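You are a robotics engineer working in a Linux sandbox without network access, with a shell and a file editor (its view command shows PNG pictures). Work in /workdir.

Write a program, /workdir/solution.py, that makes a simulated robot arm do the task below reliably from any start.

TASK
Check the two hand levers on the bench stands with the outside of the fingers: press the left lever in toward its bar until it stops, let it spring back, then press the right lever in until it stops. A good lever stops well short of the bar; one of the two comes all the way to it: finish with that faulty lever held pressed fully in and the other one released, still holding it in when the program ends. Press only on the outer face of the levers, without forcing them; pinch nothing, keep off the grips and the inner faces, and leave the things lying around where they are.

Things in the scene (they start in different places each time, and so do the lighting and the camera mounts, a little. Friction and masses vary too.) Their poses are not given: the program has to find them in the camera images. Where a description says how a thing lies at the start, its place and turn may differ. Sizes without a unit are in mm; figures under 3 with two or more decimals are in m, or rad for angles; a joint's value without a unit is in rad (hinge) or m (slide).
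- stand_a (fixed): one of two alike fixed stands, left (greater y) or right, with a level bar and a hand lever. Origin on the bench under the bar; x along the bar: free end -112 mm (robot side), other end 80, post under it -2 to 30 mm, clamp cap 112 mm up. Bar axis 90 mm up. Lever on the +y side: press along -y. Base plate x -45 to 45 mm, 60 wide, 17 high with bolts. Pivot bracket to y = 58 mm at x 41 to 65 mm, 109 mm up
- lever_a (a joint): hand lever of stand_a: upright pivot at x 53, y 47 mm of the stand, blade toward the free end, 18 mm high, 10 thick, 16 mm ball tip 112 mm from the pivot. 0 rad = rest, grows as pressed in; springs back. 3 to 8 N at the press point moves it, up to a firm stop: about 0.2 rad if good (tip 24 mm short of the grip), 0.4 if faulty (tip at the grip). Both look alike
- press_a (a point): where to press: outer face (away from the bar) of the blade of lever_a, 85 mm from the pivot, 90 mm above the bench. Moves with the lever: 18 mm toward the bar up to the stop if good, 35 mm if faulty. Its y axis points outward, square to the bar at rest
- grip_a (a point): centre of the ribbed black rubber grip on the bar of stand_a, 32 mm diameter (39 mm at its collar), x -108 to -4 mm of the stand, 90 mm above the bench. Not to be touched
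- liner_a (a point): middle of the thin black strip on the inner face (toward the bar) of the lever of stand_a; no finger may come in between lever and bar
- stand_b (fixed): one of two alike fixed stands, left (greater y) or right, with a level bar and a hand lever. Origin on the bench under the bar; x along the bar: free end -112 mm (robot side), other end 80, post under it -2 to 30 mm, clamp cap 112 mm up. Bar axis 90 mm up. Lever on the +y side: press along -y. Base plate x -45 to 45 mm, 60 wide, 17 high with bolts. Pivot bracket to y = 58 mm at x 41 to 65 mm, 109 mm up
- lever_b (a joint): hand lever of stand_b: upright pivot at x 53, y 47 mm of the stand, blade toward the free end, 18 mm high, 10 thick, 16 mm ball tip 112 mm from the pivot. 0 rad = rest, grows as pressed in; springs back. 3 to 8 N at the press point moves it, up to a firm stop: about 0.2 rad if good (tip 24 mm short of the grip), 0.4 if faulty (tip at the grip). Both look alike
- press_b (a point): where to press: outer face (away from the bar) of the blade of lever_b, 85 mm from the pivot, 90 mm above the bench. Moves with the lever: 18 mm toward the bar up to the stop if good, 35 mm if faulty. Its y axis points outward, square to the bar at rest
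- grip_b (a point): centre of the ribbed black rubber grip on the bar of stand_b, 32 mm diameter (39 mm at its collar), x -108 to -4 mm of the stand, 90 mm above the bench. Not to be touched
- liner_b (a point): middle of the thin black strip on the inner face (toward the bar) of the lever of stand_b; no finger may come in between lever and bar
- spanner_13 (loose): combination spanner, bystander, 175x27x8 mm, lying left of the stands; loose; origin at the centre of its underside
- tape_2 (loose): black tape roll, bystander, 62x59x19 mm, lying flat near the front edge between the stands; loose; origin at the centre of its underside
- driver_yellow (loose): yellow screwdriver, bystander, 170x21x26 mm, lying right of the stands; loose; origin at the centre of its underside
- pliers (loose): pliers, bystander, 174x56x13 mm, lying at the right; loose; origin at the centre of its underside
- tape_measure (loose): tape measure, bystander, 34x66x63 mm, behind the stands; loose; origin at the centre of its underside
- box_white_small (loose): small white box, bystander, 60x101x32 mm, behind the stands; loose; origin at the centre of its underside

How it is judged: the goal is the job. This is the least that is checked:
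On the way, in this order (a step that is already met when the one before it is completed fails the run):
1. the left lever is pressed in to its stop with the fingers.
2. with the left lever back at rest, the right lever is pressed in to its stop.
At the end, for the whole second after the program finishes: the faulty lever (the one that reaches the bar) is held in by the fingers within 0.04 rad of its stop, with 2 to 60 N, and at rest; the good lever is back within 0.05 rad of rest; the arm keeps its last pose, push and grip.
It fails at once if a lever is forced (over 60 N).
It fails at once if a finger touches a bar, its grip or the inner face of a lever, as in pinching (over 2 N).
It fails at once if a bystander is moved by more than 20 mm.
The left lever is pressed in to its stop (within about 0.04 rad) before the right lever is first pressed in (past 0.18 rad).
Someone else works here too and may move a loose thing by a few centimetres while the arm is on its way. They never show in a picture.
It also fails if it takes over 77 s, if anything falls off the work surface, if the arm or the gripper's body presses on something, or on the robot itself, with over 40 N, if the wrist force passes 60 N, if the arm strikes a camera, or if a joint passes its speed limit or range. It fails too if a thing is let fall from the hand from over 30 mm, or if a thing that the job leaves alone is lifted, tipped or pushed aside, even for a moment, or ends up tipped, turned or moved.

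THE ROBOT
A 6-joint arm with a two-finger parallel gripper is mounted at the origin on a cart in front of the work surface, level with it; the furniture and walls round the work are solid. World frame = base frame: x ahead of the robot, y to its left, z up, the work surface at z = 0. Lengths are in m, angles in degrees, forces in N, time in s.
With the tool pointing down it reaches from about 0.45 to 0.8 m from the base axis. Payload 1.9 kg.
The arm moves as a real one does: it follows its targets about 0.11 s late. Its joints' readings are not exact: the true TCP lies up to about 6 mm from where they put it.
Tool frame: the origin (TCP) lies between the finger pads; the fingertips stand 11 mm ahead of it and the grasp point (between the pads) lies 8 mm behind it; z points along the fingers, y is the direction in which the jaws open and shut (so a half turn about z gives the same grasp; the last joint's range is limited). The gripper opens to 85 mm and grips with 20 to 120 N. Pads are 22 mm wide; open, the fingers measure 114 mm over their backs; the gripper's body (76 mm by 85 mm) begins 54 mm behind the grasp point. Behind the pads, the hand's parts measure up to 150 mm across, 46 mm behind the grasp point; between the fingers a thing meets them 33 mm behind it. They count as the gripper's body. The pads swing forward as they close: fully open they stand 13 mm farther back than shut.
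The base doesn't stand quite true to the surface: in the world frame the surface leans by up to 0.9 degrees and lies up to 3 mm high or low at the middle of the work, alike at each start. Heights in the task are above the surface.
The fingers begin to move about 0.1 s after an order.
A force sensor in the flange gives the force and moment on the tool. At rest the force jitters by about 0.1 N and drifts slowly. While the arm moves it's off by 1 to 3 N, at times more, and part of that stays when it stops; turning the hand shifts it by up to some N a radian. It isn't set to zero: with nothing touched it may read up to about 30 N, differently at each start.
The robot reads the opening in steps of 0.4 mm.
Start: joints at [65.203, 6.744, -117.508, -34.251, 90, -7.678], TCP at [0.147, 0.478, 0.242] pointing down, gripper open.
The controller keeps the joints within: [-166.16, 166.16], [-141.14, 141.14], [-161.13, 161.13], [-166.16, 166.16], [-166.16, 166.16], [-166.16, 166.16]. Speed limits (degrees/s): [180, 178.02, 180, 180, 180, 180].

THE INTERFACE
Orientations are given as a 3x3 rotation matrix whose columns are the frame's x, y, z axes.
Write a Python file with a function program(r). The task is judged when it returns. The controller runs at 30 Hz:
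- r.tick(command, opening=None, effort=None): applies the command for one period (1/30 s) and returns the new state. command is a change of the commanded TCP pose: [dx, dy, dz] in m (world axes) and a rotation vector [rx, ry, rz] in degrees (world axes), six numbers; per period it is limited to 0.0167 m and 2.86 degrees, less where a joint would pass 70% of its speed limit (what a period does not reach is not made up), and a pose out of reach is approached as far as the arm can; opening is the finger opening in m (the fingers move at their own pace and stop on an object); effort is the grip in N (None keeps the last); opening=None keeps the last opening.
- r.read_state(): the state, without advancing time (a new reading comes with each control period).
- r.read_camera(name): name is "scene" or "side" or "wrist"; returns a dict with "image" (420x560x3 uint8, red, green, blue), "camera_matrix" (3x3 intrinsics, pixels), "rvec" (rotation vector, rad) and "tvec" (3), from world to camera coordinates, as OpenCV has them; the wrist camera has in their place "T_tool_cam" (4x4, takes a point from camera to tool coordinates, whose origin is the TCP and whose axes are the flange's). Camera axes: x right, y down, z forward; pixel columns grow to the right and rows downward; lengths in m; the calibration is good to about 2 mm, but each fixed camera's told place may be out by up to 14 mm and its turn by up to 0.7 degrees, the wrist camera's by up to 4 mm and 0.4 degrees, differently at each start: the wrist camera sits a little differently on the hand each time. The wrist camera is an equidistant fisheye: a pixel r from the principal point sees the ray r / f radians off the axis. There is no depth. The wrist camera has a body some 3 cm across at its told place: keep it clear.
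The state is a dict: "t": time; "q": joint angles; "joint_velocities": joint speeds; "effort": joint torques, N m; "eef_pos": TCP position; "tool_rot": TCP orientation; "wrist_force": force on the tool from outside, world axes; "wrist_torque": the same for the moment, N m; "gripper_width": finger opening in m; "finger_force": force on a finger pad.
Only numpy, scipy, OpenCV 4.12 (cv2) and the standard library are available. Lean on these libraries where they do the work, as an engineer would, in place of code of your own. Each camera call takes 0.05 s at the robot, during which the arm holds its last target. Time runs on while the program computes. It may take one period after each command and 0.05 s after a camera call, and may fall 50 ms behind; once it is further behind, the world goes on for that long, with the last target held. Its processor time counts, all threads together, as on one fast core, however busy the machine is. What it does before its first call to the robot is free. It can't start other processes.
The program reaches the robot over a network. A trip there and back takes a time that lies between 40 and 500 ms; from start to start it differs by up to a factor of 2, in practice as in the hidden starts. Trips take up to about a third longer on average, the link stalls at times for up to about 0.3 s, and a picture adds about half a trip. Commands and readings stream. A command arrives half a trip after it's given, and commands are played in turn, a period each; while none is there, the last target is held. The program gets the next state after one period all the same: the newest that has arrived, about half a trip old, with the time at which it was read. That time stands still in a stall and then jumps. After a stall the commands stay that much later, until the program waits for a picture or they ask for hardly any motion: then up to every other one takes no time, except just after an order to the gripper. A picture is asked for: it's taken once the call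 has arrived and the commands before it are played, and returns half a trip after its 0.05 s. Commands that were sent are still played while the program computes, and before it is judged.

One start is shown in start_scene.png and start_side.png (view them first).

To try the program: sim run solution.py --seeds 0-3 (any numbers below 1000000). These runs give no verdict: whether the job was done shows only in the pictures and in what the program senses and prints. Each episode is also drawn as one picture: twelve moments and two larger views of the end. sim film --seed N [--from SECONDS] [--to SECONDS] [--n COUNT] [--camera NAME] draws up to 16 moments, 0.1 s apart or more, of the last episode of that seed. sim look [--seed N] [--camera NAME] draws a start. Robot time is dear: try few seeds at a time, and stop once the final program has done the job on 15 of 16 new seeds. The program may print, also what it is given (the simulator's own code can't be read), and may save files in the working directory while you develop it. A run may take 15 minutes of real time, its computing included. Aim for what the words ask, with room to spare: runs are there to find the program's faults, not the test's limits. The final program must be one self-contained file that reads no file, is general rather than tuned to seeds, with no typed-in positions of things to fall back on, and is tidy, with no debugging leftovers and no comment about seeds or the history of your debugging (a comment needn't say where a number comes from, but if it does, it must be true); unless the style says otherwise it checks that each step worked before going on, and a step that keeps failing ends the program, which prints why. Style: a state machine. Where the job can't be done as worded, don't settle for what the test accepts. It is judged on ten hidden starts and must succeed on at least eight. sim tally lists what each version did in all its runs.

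View /workdir/start_scene.png

View /workdir/start_side.png

```bash
cd /workdir; ls -la; sim --help; sim run --help; sim look --help; sim film --help; nproc; python3 -V
```

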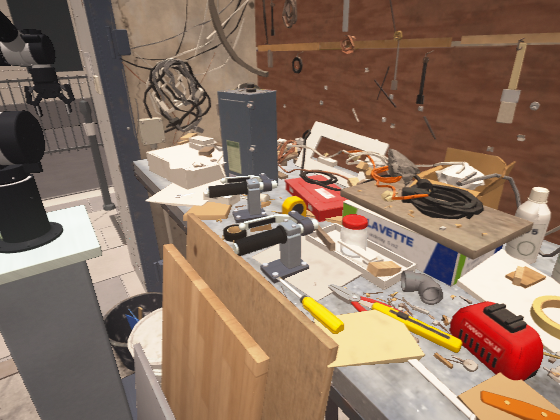

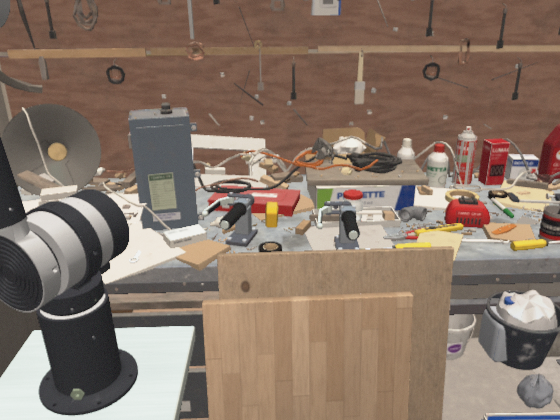

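```text
total 732
drwxr-xr-x  3 agent agent   4096 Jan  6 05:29 .
drwxr-xr-x 23 root  root    4096 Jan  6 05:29 ..
drwxr-xr-x  2 agent agent   4096 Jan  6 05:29 pics
-rw-r--r--  1 agent agent 363048 Jan  1  1970 start_scene.png
-rw-r--r--  1 agent agent 370680 Jan  1  1970 start_side.png
usage: sim [-h] {run,look,film,tally} ...

positional arguments:
  {run,look,film,tally}

options:
  -h, --help            show this help message and exit
usage: sim run [-h] [--seeds SEEDS] [--film] program

positional arguments:
  program

options:
  -h, --help     show this help message and exit
  --seeds SEEDS
  --film
usage: sim look [-h] [--seed SEED] [--camera CAMERA]

options:
  -h, --help       show this help message and exit
  --seed SEED
  --camera CAMERA
usage: sim film [-h] [--seed SEED] [--from START] [--to STOP] [--n N]
                [--camera CAMERA]

options:
  -h, --help       show this help message and exit
  --seed SEED
  --from START
  --to STOP
  --n N
  --camera CAMERA
4
Python 3.13.15
```

```bash
cd /workdir; python3 -c "
import cv2
a=cv2.imread('start_scene.png')[130:340,130:410];b=cv2.imread('start_side.png')[140:300,140:420]
import numpy as np
cv2.imwrite('z.png',np.vstack([cv2.resize(x,None,fx=4,fy=4,interpolation=cv2.INTER_CUBIC) for x in (a,b)]))"; sim look --seed 1 --camera wrist; ls pics; python3 -c "import matplotlib, PIL"
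```

View /workdir/z.png

```text
picture: /workdir/pics/look_1.png
look_1.png
Traceback (most recent call last):
  File "<string>", line 1, in <module>
    import matplotlib, PIL
ModuleNotFoundError: No module named 'matplotlib'
```

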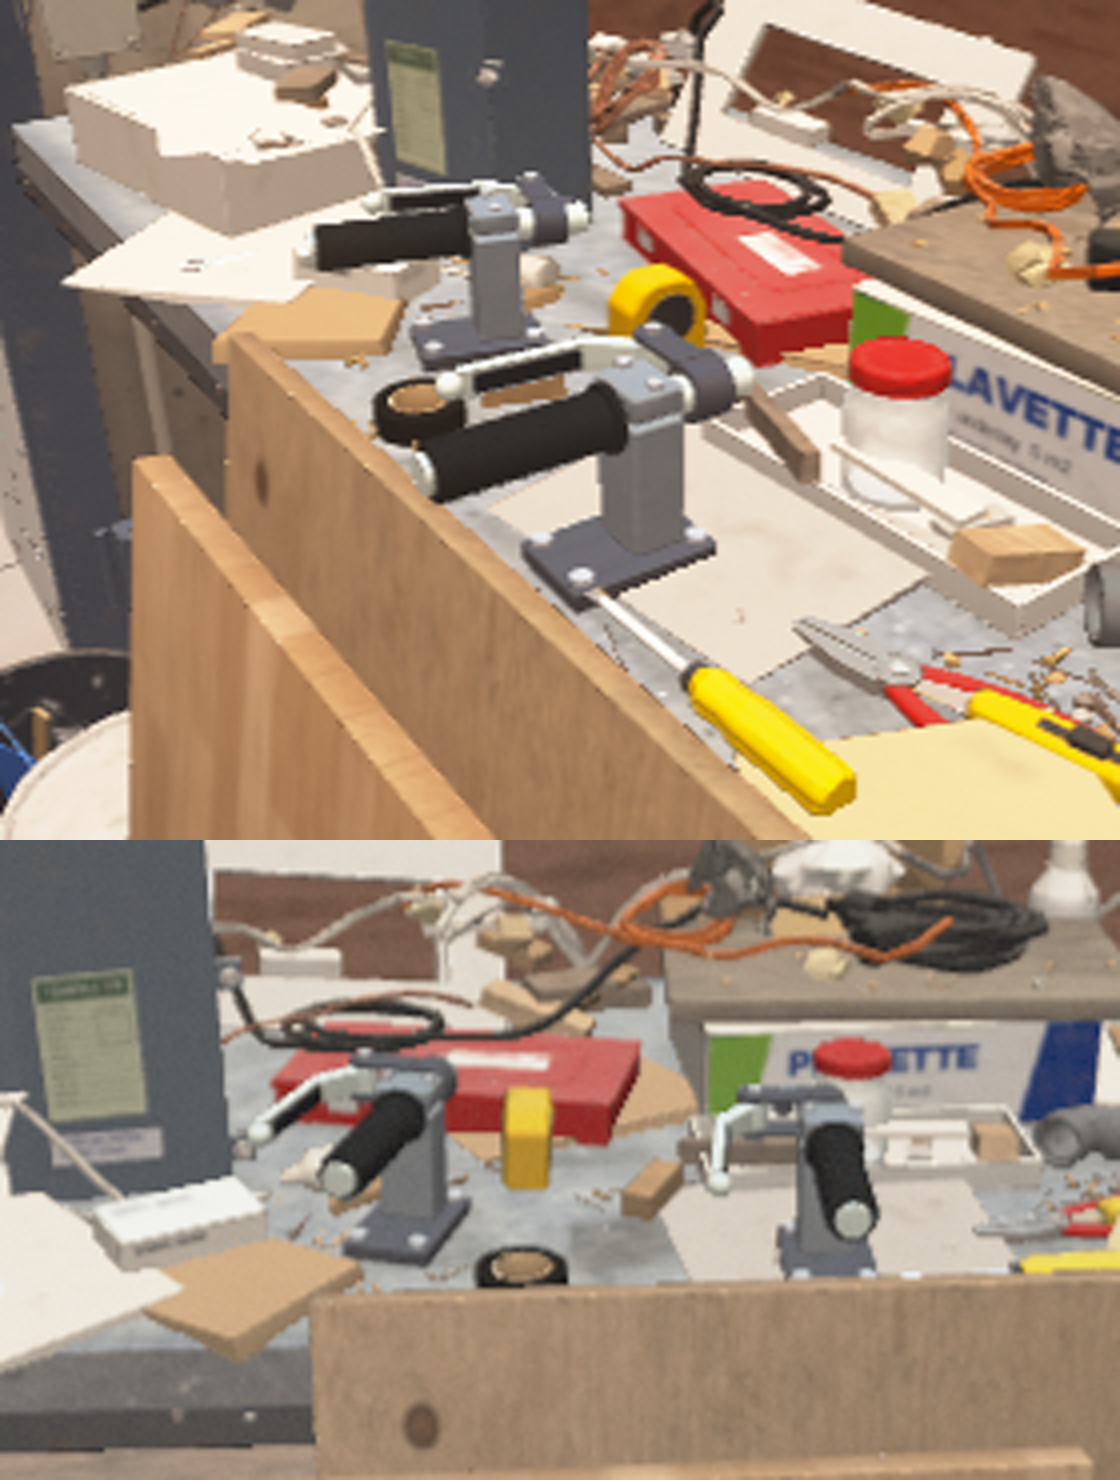

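View /workdir/pics/look_1.png

```bash
cd /workdir; mkdir -p d; cat > p0.py <<'E'
import numpy as np, cv2, pickle, time, os
def program(r):
    s=r.read_state(); print(s)
    out={}
    for n in ("scene","side","wrist"):
        c=r.read_camera(n); out[n]=c
        print(n,{k:v for k,v in c.items() if k!='image'}, r.read_state()['t'])
    out['s']=s
    k=len([f for f in os.listdir('d') if f.startswith('s0')])
    pickle.dump(out,open(f'd/s0_{k}.pkl','wb'))
E
sim run p0.py --seeds 0; ls d; for i in 2 3 4 5 6 7; do sim look --seed $i; done
```

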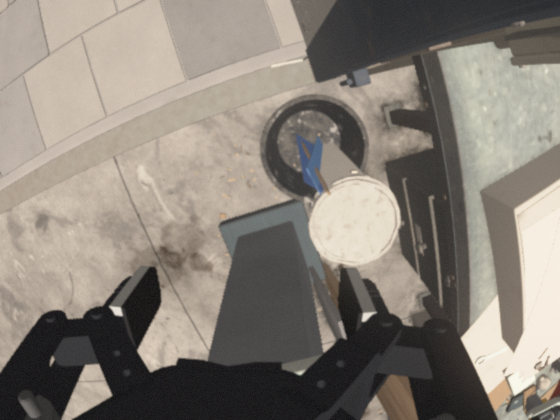

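```text
seed 0: ran (1.77 s)
  peaks (forces smoothed over 0.04 s; joint_speed as a share of its limit): {'wrist_N': 0.02, 'joint_speed': 0.0}
  printed:
    {'t': 0.0, 'q': array([  65.20154571,    6.77207874, -117.53324363,  -34.23721703,
             90.00033434,   -7.68125543]), 'joint_velocities': array([ 0.04691983, -0.0277426 , -0.08463421, -0.04370347, -0.06990157,
            0.00601103]), 'effort': array([-1.40297166e-01, -2.54545519e+01,  1.50753006e+01, -4.38607467e+00,
           -1.01221162e-02,  3.68089494e-03]), 'eef_pos': array([0.14707779, 0.47764338, 0.24180561]), 'tool_rot': array([[ 2.94326926e-01,  9.55704665e-01, -5.03854889e-04],
           [ 9.55704073e-01, -2.94327311e-01, -1.07660653e-03],
           [-1.17721613e-03, -1.64661880e-04, -9.99999294e-01]]), 'wrist_force': array([  5.05360882,   9.69921665, -16.2453058 ]), 'wrist_torque': array([ 0.24909805, -0.30578894, -0.10382734]), 'finger_force': 0.0, 'gripper_width': 0.08543999999999999}
    scene {'camera_matrix': array([[351.6373698 ,   0.        , 275.74154337],
           [  0.        , 351.6373698 , 208.50968738],
           [  0.        ,   0.        ,   1.        ]]), 'rvec': array([ 1.903697  , -0.54869611,  0.3036724 ]), 'tvec': array([-0.62507705,  0.08005794,  0.95965511])} 0.1167
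    side {'camera_matrix': array([[503.51055484,   0.        , 289.73247617],
           [  0.        , 503.51055484, 208.84688264],
           [  0.        ,   0.        ,   1.        ]]), 'rvec': array([ 1.45006453, -1.56908283,  0.99353991]), 'tvec': array([-0.33313316,  0.28407005,  0.86565055])} 0.2417
    wrist {'camera_matrix': array([[325.80952271,   0.        , 278.11485506],
           [  0.        , 325.80952271, 205.90261163],
           [  0.        ,   0.        ,   1.        ]]), 'T_tool_cam': array([[ 2.29549513e-04, -9.52518910e-01, -3.04479348e-01,
             7.85488937e-02],
           [ 9.99999965e-01,  1.78558220e-04,  1.95315131e-04,
             9.89144048e-03],
           [-1.31674066e-04, -3.04479382e-01,  9.52518918e-01,
            -1.31219322e-01],
           [ 0.00000000e+00,  0.00000000e+00,  0.00000000e+00,
             1.00000000e+00]])} 0.4417
1 run
s0_0.pkl
picture: /workdir/pics/look_2.png
picture: /workdir/pics/look_3.png
picture: /workdir/pics/look_4.png
picture: /workdir/pics/look_5.png
picture: /workdir/pics/look_6.png
picture: /workdir/pics/look_7.png
```

```bash
cd /workdir; python3 -c "
import cv2,numpy as np,pickle
im=[cv2.imread(f'pics/look_{i}.png') for i in range(2,8)]
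print(im[0].shape)
cv2.imwrite('z.png',np.vstack([np.hstack(im[:3]),np.hstack(im[3:])]))
d=pickle.load(open('d/s0_0.pkl','rb'))
for n in ('scene','side'):
  R=cv2.Rodrigues(d[n]['rvec'])[0];print(-R.T@d[n]['tvec'])
cv2.imwrite('z2.png',np.hstack([d[n]['image'][...,::-1] for n in ('scene','side')]))
"
```

View /workdir/z.png

View /workdir/z2.png

```text
(420, 560, 3)
[ 0.12221828 -1.06225784  0.41801853]
[-0.69722199 -0.30829884  0.5998814 ]
```

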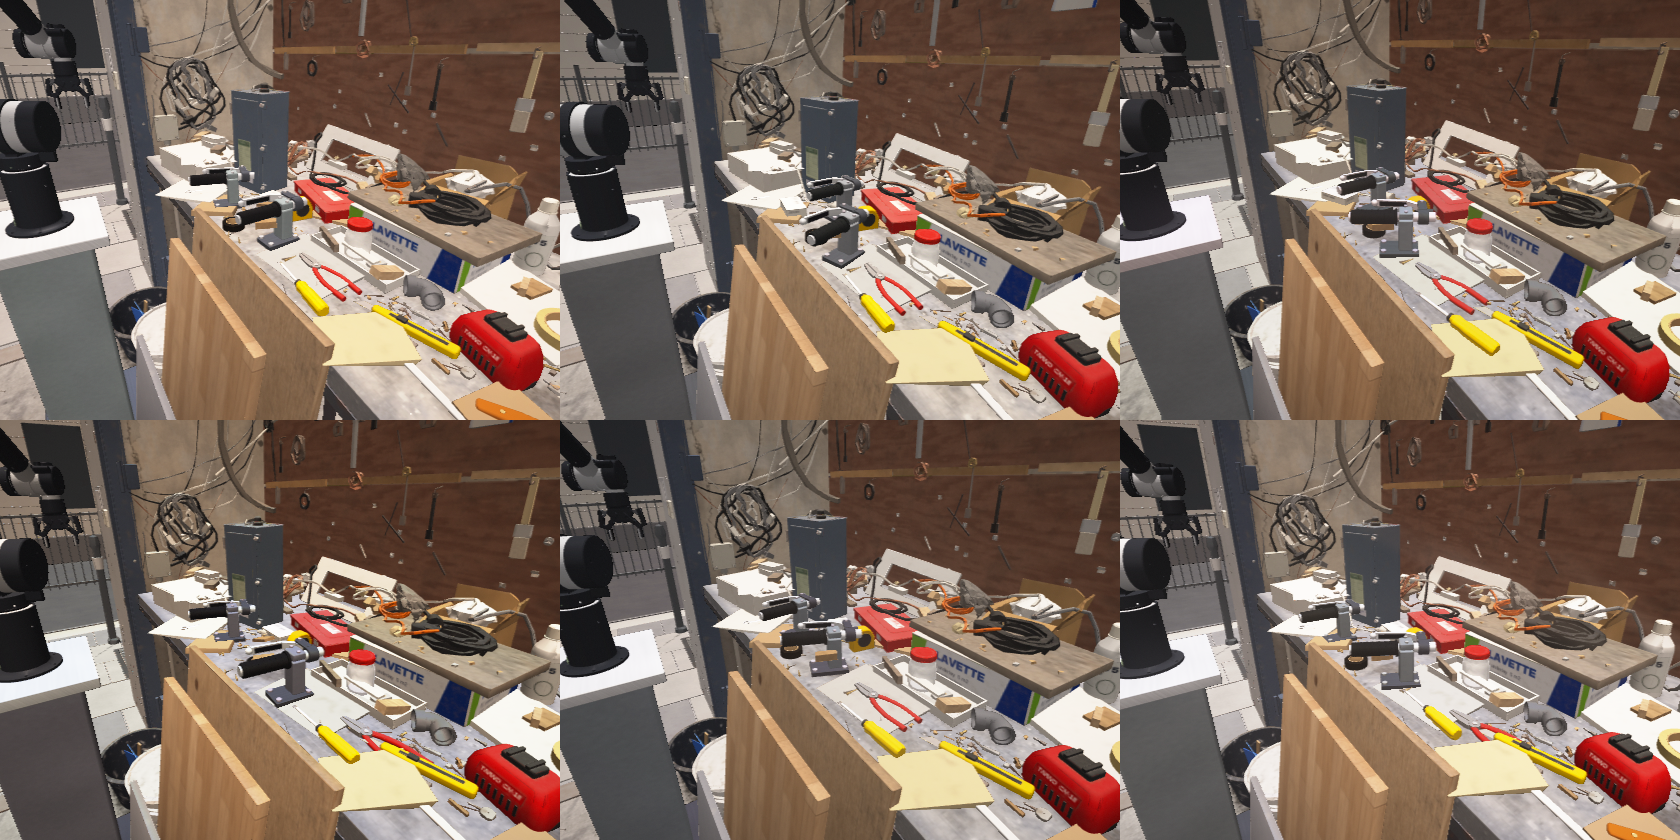

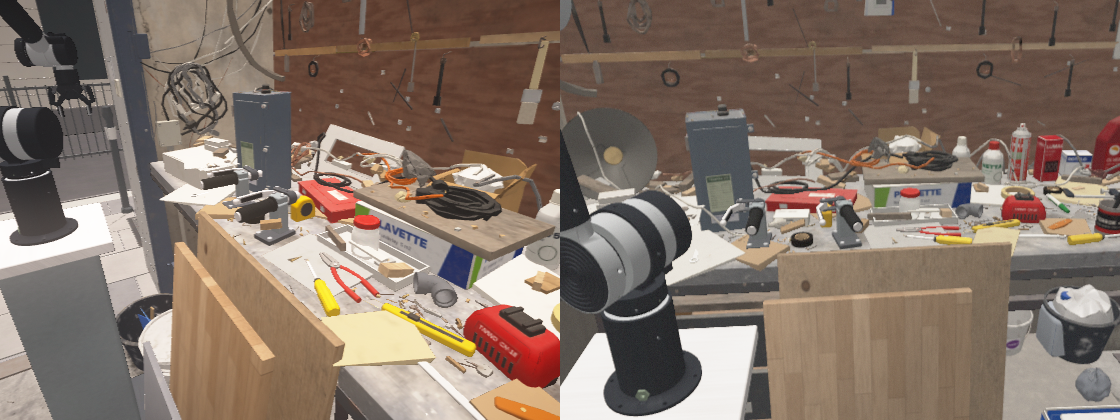

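```bash
cd /workdir; cat > tri.py <<'E'
import cv2,numpy as np,pickle
d=pickle.load(open('d/s0_0.pkl','rb'))
P=[d[n]['camera_matrix']@np.c_[cv2.Rodrigues(d[n]['rvec'])[0],d[n]['tvec']] for n in ('scene','side')]
for n,a,b in [('Lend',(204,183),(192,228)),('Rend',(243,215),(297,224)),('boxtop FR',(262,95),(183,119)),('boxtop FL',(234,92),(126,122)),('board L',(200,210),(219,253)),('board R',(340,345),(449,243)),('jar',(367,220),(349,191)),('tape',(303,205),(0,0))]:
    X=cv2.triangulatePoints(P[0],P[1],np.float64(a),np.float64(b));print(n,(X[:3]/X[3]).ravel().round(3))
E
python3 tri.py
```

```text
Lend [ 0.412 -0.123  0.083]
Rend [ 0.416 -0.377  0.076]
boxtop FR [ 0.631 -0.099  0.301]
boxtop FL [0.603 0.042 0.306]
board L [ 0.372 -0.186  0.032]
board R [ 0.393 -0.753  0.01 ]
jar [ 0.643 -0.544  0.064]
tape [1.711 0.875 0.287]
```

```bash
cd /workdir; cat > p1.py <<'E'
import numpy as np, cv2, pickle, time, os
from scipy.spatial.transform import Rotation as Ro
def down(h,tilt=0):
    return Ro.from_euler('z',h,degrees=True)*Ro.from_euler('y',-tilt,degrees=True)*Ro.from_euler('x',180,degrees=True)
def program(r):
    s=r.read_state(); cur=[s['eef_pos'].copy(),Ro.from_matrix(s['tool_rot'])]
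    log=[]
    def move(p,R,T,arc=False):
        p0,R0=cur; p=np.array(p); n=int(T*30); rv=(R*R0.inv()).as_rotvec(degrees=True); u0=0; q0=p0
        for i in range(1,n+1):
            u=(1-np.cos(np.pi*i/n))/2; q=p0+(p-p0)*u
            if arc:
                a=np.arctan2(p0[1],p0[0])*(1-u)+u*np.arctan2(p[1],p[0]); rr=np.hypot(*p0[:2])*(1-u)+u*np.hypot(*p[:2]); q[:2]=rr*np.cos(a),rr*np.sin(a)
            log.append(r.tick(np.r_[q-q0,rv*(u-u0)],opening=0.0,effort=60)); q0=q;u0=u
        cur[:]=p,R
    shots=[]
    def shot(fixed=False):
        for i in range(9): log.append(r.tick(np.zeros(6)))
        c=r.read_camera('wrist'); s=r.read_state()
        for i in range(3): s2=r.tick(np.zeros(6))
        c['s']=s;c['s2']=s2; shots.append(c); print(round(s['t'],2),round(s2['t'],2),((s['eef_pos']-cur[0])*1e3).round(2),((s2['eef_pos']-cur[0])*1e3).round(2),s['q'].round(0),s['wrist_force'].round(1))
    fx={n:r.read_camera(n) for n in ('scene','side')}
    move([.45,-.08,.25],down(0),3.2,True); shot()
    move([.45,-.22,.25],down(0),1); shot()
    move([.45,-.38,.25],down(0),1); shot()
    move([.46,-.33,.19],down(0,15),1); shot()
    move([.46,-.12,.19],down(0,15),1.3); shot()
    fx2={n:r.read_camera(n) for n in ('scene','side')}
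    k=len([f for f in os.listdir('d') if f.startswith('s1')])
    pickle.dump(dict(fx=fx,fx2=fx2,shots=shots,log=log),open(f'd/s1_{k}.pkl','wb'))
E
sim run p1.py --seeds 2; python3 -c "
import cv2,numpy as np,pickle
d=pickle.load(open('d/s1_0.pkl','rb'))
im=[c['image'][...,::-1] for c in d['shots']]+[d['fx2']['scene']['image'][...,::-1]]
cv2.imwrite('z.png',np.vstack([np.hstack(im[:3]),np.hstack(im[3:])]))"
```

View /workdir/z.png

```text
seed 2: ran (12.72 s)
  peaks (forces smoothed over 0.04 s; joint_speed as a share of its limit): {'wrist_N': 1.76, 'joint_speed': 0.31}
  printed:
    4.08 4.17 [0.15 0.19 0.58] [0.13 0.21 0.54] [ -18.   -1. -124.  -33.   90.  -18.] [ -1.7  -4.1 -13.8]
    5.69 5.79 [-0.12  0.17  0.53] [0.02 0.07 0.76] [ -34.    6. -116.  -33.   90.  -34.] [ -2.   -3.8 -13.8]
    7.31 7.41 [-0.22 -0.15 -0.12] [-0.19 -0.15 -0.11] [ -47.   19. -100.  -29.   90.  -47.] [ -1.9  -4.  -13.6]
    8.93 9.03 [ 0.19 -0.3   1.38] [ 0.17 -0.01  0.96] [ -47.   23. -121.  -65.  101.  -46.] [ -2.   -4.7 -14. ]
    10.86 10.95 [0.23 0.17 0.47] [0.24 0.19 0.54] [ -26.   14. -141.  -79.   96.  -25.] [ -2.   -4.7 -13.9]
seed 2 drawn, picture: /workdir/pics/film_2_2.png
1 run
```

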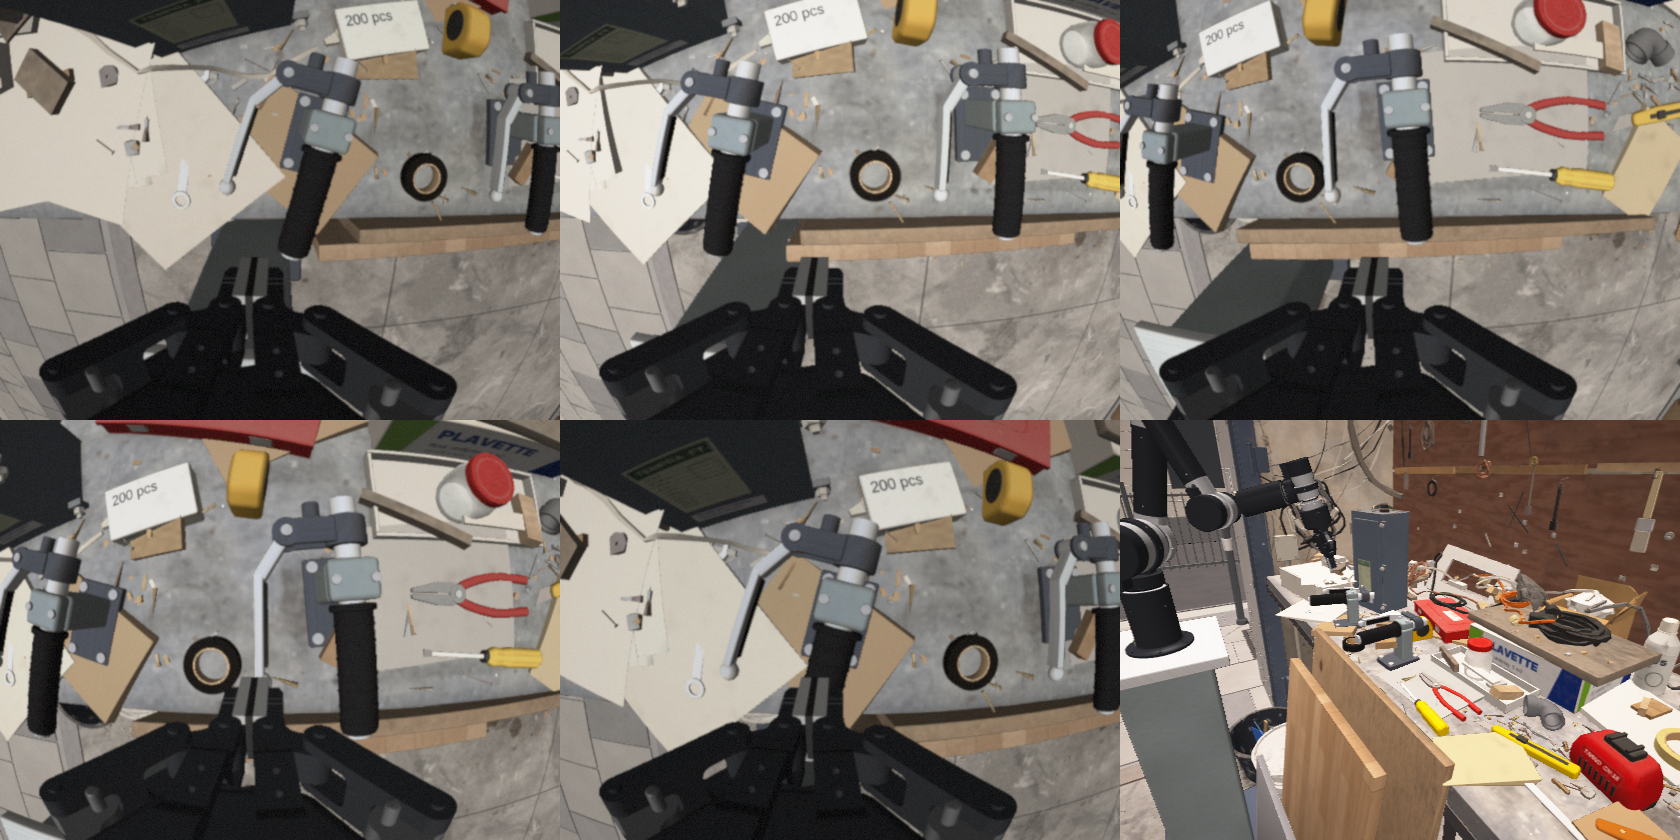

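```bash
cd /workdir; cat > u.py <<'E'
import cv2,numpy as np,pickle
def proj(c,P):
    s=c['s'];T=np.eye(4);T[:3,:3]=s['tool_rot'];T[:3,3]=s['eef_pos'];T=T@c['T_tool_cam']
    q=(P-T[:3,3])@T[:3,:3];r=np.hypot(q[...,0],q[...,1]);th=np.arctan2(r,q[...,2]);K=c['camera_matrix']
    return q[...,:2]*(th/np.maximum(r,1e-9))[...,None]*K[0,0]+K[:2,2]
def ortho(c,z,x0=.72,y0=.1,h=400,w=650,res=.001,yaw=0):
    i,j=np.mgrid[:h,:w]; a,b=-i*res,-j*res
    P=np.stack([x0+a*np.cos(yaw)-b*np.sin(yaw),y0+a*np.sin(yaw)+b*np.cos(yaw),z+0*i],-1)
    m=proj(c,P).astype(np.float32);return cv2.remap(c['image'][...,::-1].copy(),m[...,0],m[...,1],cv2.INTER_CUBIC)
E
python3 -c "
from u import *
d=pickle.load(open('d/s1_0.pkl','rb'));S=d['shots']
im=[ortho(c,.09) for c in S]+[ortho(S[4],0.)]
cv2.imwrite('z.png',np.vstack([np.hstack(im[:2]),np.hstack(im[2:4]),np.hstack(im[4:])]))
cv2.imwrite('z2.png',np.hstack([ortho(S[2],.09,.64,-.29,1000,700,.00025),ortho(S[3],.09,.64,-.29,1000,700,.00025)]))
"
```

View /workdir/z.png

View /workdir/z2.png

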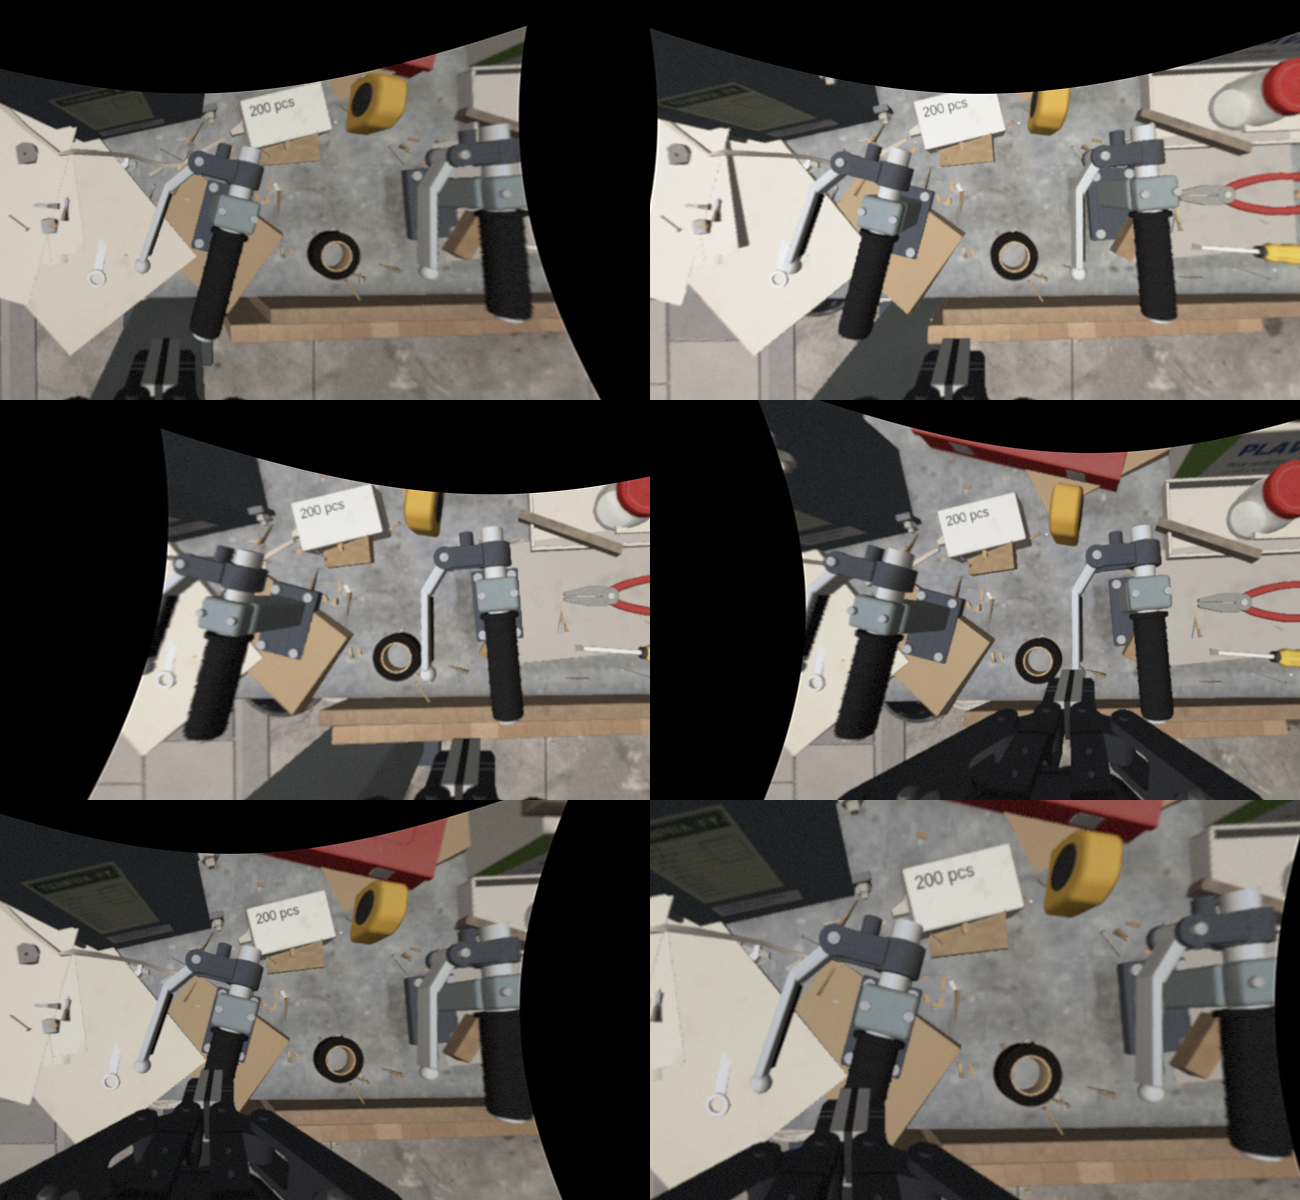

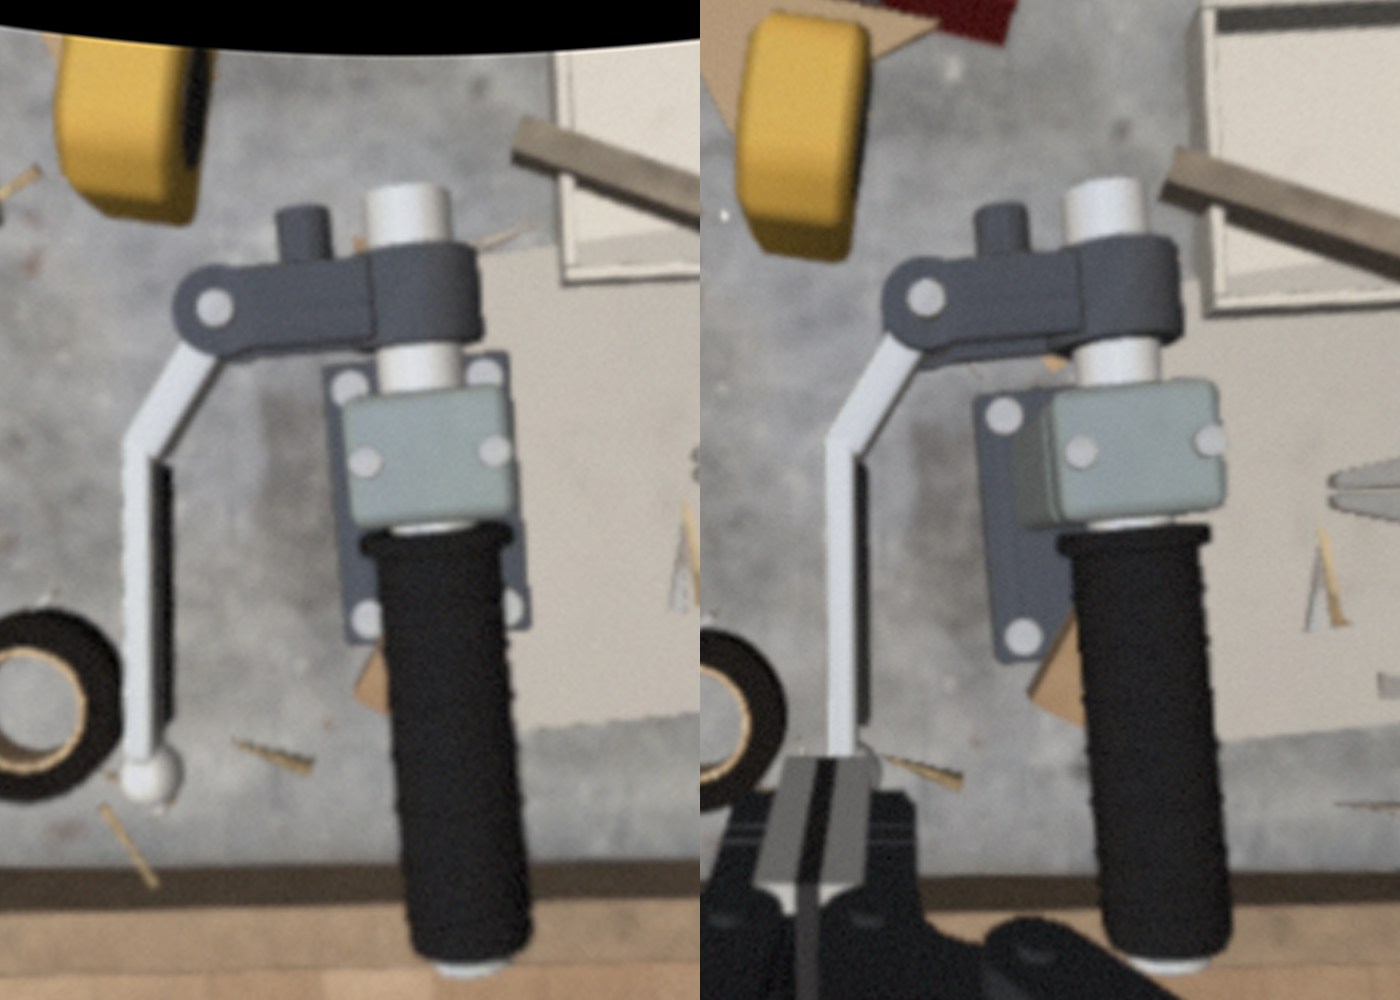

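```bash
cd /workdir; cat > vis.py <<'E'
from dataclasses import dataclass

import cv2
import numpy as np
from scipy.ndimage import map_coordinates
from scipy.optimize import least_squares
from scipy.spatial.transform import Rotation

MM = 1e-3

# Stand geometry, in the stand's frame.
BAR_HEIGHT = 90 * MM
PIVOT = np.array([53, 47, 90]) * MM
ELBOW = np.array([22, 68, 90]) * MM          # where the straight part of the blade begins
BALL = np.array([-56, 73, 90]) * MM

# Image region (column, row) that the shut hand covers in the wrist camera.
HAND_OUTLINE = np.array([[20, 420], [20, 345], [170, 285], [205, 285], [205, 243], [297, 243],
                         [297, 285], [335, 290], [480, 360], [480, 420]], np.int32)


def turn(angle):
    """Rotation matrix about the vertical."""
    return Rotation.from_euler("z", angle).as_matrix()


def to_world(stand, points):
    """Stand frame to world; a stand's pose is (x, y, z, yaw)."""
    return points @ turn(stand[3]).T + stand[:3]


class View:
    """A wrist picture with the pose it was taken from."""

    def __init__(self, shot, state):
        self.grey = cv2.cvtColor(shot["image"], cv2.COLOR_RGB2GRAY).astype(np.float32)
        self.shade = np.log(cv2.GaussianBlur(self.grey, (0, 0), 0.7) + 20)
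        self.free = np.ones_like(self.grey)
        cv2.fillPoly(self.free, [HAND_OUTLINE], 0)
        self.K = shot["camera_matrix"]
        self.rot = state["tool_rot"] @ shot["T_tool_cam"][:3, :3]
        self.pos = state["tool_rot"] @ shot["T_tool_cam"][:3, 3] + state["eef_pos"]

    def project(self, points):
        ray = (points - self.pos) @ self.rot
        off = np.maximum(np.hypot(ray[..., 0], ray[..., 1]), 1e-9)
        scale = np.arctan2(off, ray[..., 2]) / off
        return ray[..., :2] * scale[..., None] * np.diag(self.K)[:2] + self.K[:2, 2]

    def sample(self, pixels):
        """Log brightness at the pixels, and whether they show the scene."""
        at = [pixels[..., 1], pixels[..., 0]]
        return (map_coordinates(self.shade, at, order=1, mode="nearest"),
                map_coordinates(self.free, at, order=0) > 0)


MAP_CELL = 2.5 * MM
MAP_REACH = 0.24
TEMPLATE_HALF = 50


def stand_template(yaw):
    """Top view of a stand, rows along x and columns along y: log brightness and mask."""
    size = 2 * TEMPLATE_HALF + 1
    image = np.zeros((size, size), np.uint8)
    parts = [((-106, 0), (-6, 0), 48, 130), ((-112, 0), (80, 0), 22, 190),
             ((-108, 0), (-4, 0), 32, 25), ((-2, 0), (30, 0), 38, 135),
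             ((41, 20), (65, 20), 72, 75), ((42, 55), (22, 68), 9, 200),
             ((18, 63), (-44, 67), 5, 40), ((22, 68), (-62, 73), 9, 200)]
    for a, b, width, grey in parts:
        a, b = np.array(a), np.array(b)
        side = (b - a)[::-1] * [1, -1] / np.linalg.norm(b - a) * width / 2
        corners = np.array([a + side, b + side, b - side, a - side]) @ turn(yaw)[:2, :2].T
        cells = corners[:, ::-1] * MM / MAP_CELL + TEMPLATE_HALF
        cv2.fillConvexPoly(image, np.round(cells * 16).astype(np.int32), grey, shift=4)
    return np.log(image.astype(np.float32) + 20), (image > 0).astype(np.float32)


def stand_candidates(view, count=3):
    """Best matches of the stand's top view in the picture laid flat at the height of the bar."""
    steps = np.arange(-MAP_REACH, MAP_REACH, MAP_CELL)
    x, y = np.meshgrid(view.pos[0] + steps, view.pos[1] + steps, indexing="ij")
    shade, seen = view.sample(view.project(np.dstack([x, y, np.full_like(x, BAR_HEIGHT + 10 * MM)])))
    flat = np.where(seen, shade, np.median(shade[seen])).astype(np.float32)
    yaws = np.radians(np.arange(-60, 61, 5))
    scores = []
    for yaw in yaws:
        template, mask = stand_template(yaw)
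        template = (template - template[mask > 0].mean()) * mask
        mean, square, product = (cv2.matchTemplate(a, b, cv2.TM_CCORR) for a, b in (
            (flat, mask / mask.sum()), (flat ** 2, mask / mask.sum()), (flat, template)))
        spread = np.sqrt(np.maximum(square - mean ** 2, 0.1) * mask.sum())
        scores.append(product / spread / np.linalg.norm(template))
    best, which = np.max(scores, axis=0), np.argmax(scores, axis=0)
    found = []
    for _ in range(count):
        _, score, _, (col, row) = cv2.minMaxLoc(best)
        at = row + TEMPLATE_HALF, col + TEMPLATE_HALF
        found.append((score, np.array([x[at], y[at], 0.0, yaws[which[row, col]]])))
        cv2.circle(best, (col, row), int(0.06 / MAP_CELL), -1, -1)
    return found


def stand_edges(eye):
    """Edge points of a stand seen from eye (stand frame), with directions from dark to light."""
    points, normals = [], []
    across = np.array([0, eye[2] - BAR_HEIGHT, -eye[1]])
    across /= np.linalg.norm(across)
    for x in np.linspace(-100, -14, 12):                      # outline of the grip
        for side in (across, -across):
            points.append(np.array([x * MM, 0, BAR_HEIGHT]) + 16 * MM * side)
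            normals.append(side)
    for x, radius, sign in ((41, 11, -1), (65, 15, 1), (-108, 14, -1), (-4, 19.5, 1)):
        if (eye[0] - x * MM) * sign > 0 and abs(x - 53) < 20:  # dark rims against the bright bar
            radius = 11
        elif abs(x - 53) < 20:
            radius = 15
        for lean in np.linspace(-0.5, 0.5, 4):
            up = np.cross([1, 0, 0], across) * np.cos(lean) + across * np.sin(lean)
            points.append(np.array([x * MM, 0, BAR_HEIGHT]) + radius * MM * up)
            normals.append(np.array([sign, 0, 0]))
    for centre, radius in (((53, 47, 109), 4.5), ((14, 15, 114), 4), ((14, -15, 114), 4)):
        for angle in np.arange(8) * np.pi / 4:                # bright bolt heads
            out = np.array([np.cos(angle), np.sin(angle), 0])
            points.append((np.array(centre) + radius * out) * MM)
            normals.append(-out)
    return np.array(points), np.array(normals, float)


def match_edges(view, stand, reach):
    """Model edge points with the pixel of the strongest like edge within reach of each."""
    eye = (view.pos - stand[:3]) @ turn(stand[3])
    points, normals = stand_edges(eye)
    offsets = np.linspace(-reach, reach, 25)
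    lines = view.project(to_world(stand, points[:, None] + normals[:, None] * offsets[:, None]))
    shade, seen = view.sample(lines)
    slope = np.gradient(shade, offsets, axis=1) * MM
    peak = slope.argmax(axis=1)
    rows = np.arange(len(points))
    seen = seen.all(axis=1)
    good = seen & (slope[rows, peak] > 0.03) & (peak > 0) & (peak < len(offsets) - 1)
    direction = lines[:, -1] - lines[:, 0]
    direction /= np.linalg.norm(direction, axis=1, keepdims=True)
    return points[good], lines[rows, peak][good], direction[good], seen.sum()


def fit_stand(views, stand):
    """Refine a stand's pose on its edges; returns it with the share of edges that agree."""
    def errors(pose, matches):
        pixels = [((view.project(to_world(pose, points)) - found) * direction).sum(axis=1)
                  for view, (points, found, direction, _) in zip(views, matches)]
        return np.concatenate(pixels + [[pose[2] / (10 * MM)]])

    for reach in (8 * MM, 5 * MM, 3 * MM, 3 * MM):
        matches = [match_edges(view, stand, reach) for view in views]
        fit = least_squares(errors, stand, args=(matches,), loss="cauchy", f_scale=reach / (5 * MM),
                            x_scale=[MM, MM, MM, 0.01], max_nfev=15)
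        stand = fit.x
    return stand, np.sum(np.abs(fit.fun[:-1]) < 1.0) / max(sum(m[3] for m in matches), 60)
E
cat > t1.py <<'E'
from u import *
from vis import *
import time
d=pickle.load(open('d/s1_0.pkl','rb'));S=d['shots'];V=[View(c,c['s']) for c in S]
for v in V:
    t=time.process_time();C=stand_candidates(v);print(round(time.process_time()-t,2),[(round(s,2),p.round(3).tolist()) for s,p in C])
ims=[]
for k,idx in ((0,[0,1,4]),(2,[1,2,3])):
    p=stand_candidates(V[k])[0][1]
    for ii in (idx[:2],idx[2:],idx):
        t=time.process_time();q,sc=fit_stand([V[i] for i in ii],p);print(q.round(4),sc,time.process_time()-t)
    row=[]
    for i in idx:
        im=cv2.resize(S[i]['image'][...,::-1],None,fx=4,fy=4,interpolation=cv2.INTER_CUBIC)
        pts,_=stand_edges((V[i].pos-q[:3])@turn(q[3]))
        pts=np.r_[pts,[ELBOW+[0,0,.009],BALL]]
        for a in V[i].project(to_world(q,pts)): cv2.circle(im,tuple((a*4+1.5).round().astype(int)),2,(0,0,255),-1)
        c=V[i].project(to_world(q,np.array([-.015,.03,.09])))*4
        row.append(cv2.getRectSubPix(im,(640,960),tuple(c)))
    ims.append(np.hstack(row))
cv2.imwrite('z.png',np.vstack(ims))
E
python3 t1.py
```

View /workdir/z.png

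```text
0.11 [(0.78, [0.496, -0.127, 0.0, -0.262]), (0.56, [0.629, -0.102, 0.0, -1.047]), (0.46, [0.441, -0.057, 0.0, 1.047])]
0.12 [(0.75, [0.493, -0.127, 0.0, -0.175]), (0.62, [0.633, -0.13, 0.0, -1.047]), (0.54, [0.546, -0.345, 0.0, 0.611])]
0.11 [(0.82, [0.513, -0.395, 0.0, 0.087]), (0.42, [0.461, -0.428, 0.0, -1.047]), (0.42, [0.578, -0.39, 0.0, 0.087])]
0.11 [(0.77, [0.512, -0.392, 0.0, 0.087]), (0.52, [0.522, -0.227, 0.0, -1.047]), (0.46, [0.557, -0.352, 0.0, 0.524])]
0.11 [(0.49, [0.514, -0.06, 0.0, 1.047]), (0.42, [0.497, -0.127, 0.0, -0.262]), (0.4, [0.554, -0.17, 0.0, -0.524])]
[ 0.4934 -0.1304 -0.0011 -0.2509] 0.7258064516129032 0.027389920000000068
[ 0.4937 -0.1304 -0.0006 -0.252 ] 0.5333333333333333 0.015513316000000055
[ 0.4935 -0.1305 -0.0007 -0.2522] 0.7333333333333333 0.028517091000000105
[ 0.513  -0.3982 -0.0012  0.0957] 0.6587301587301587 0.023524059000000097
[ 0.5127 -0.3977 -0.0026  0.0904] 0.7 0.014743976000000103
[ 0.5127 -0.3979 -0.0015  0.0934] 0.6032608695652174 0.028285950999999976
```

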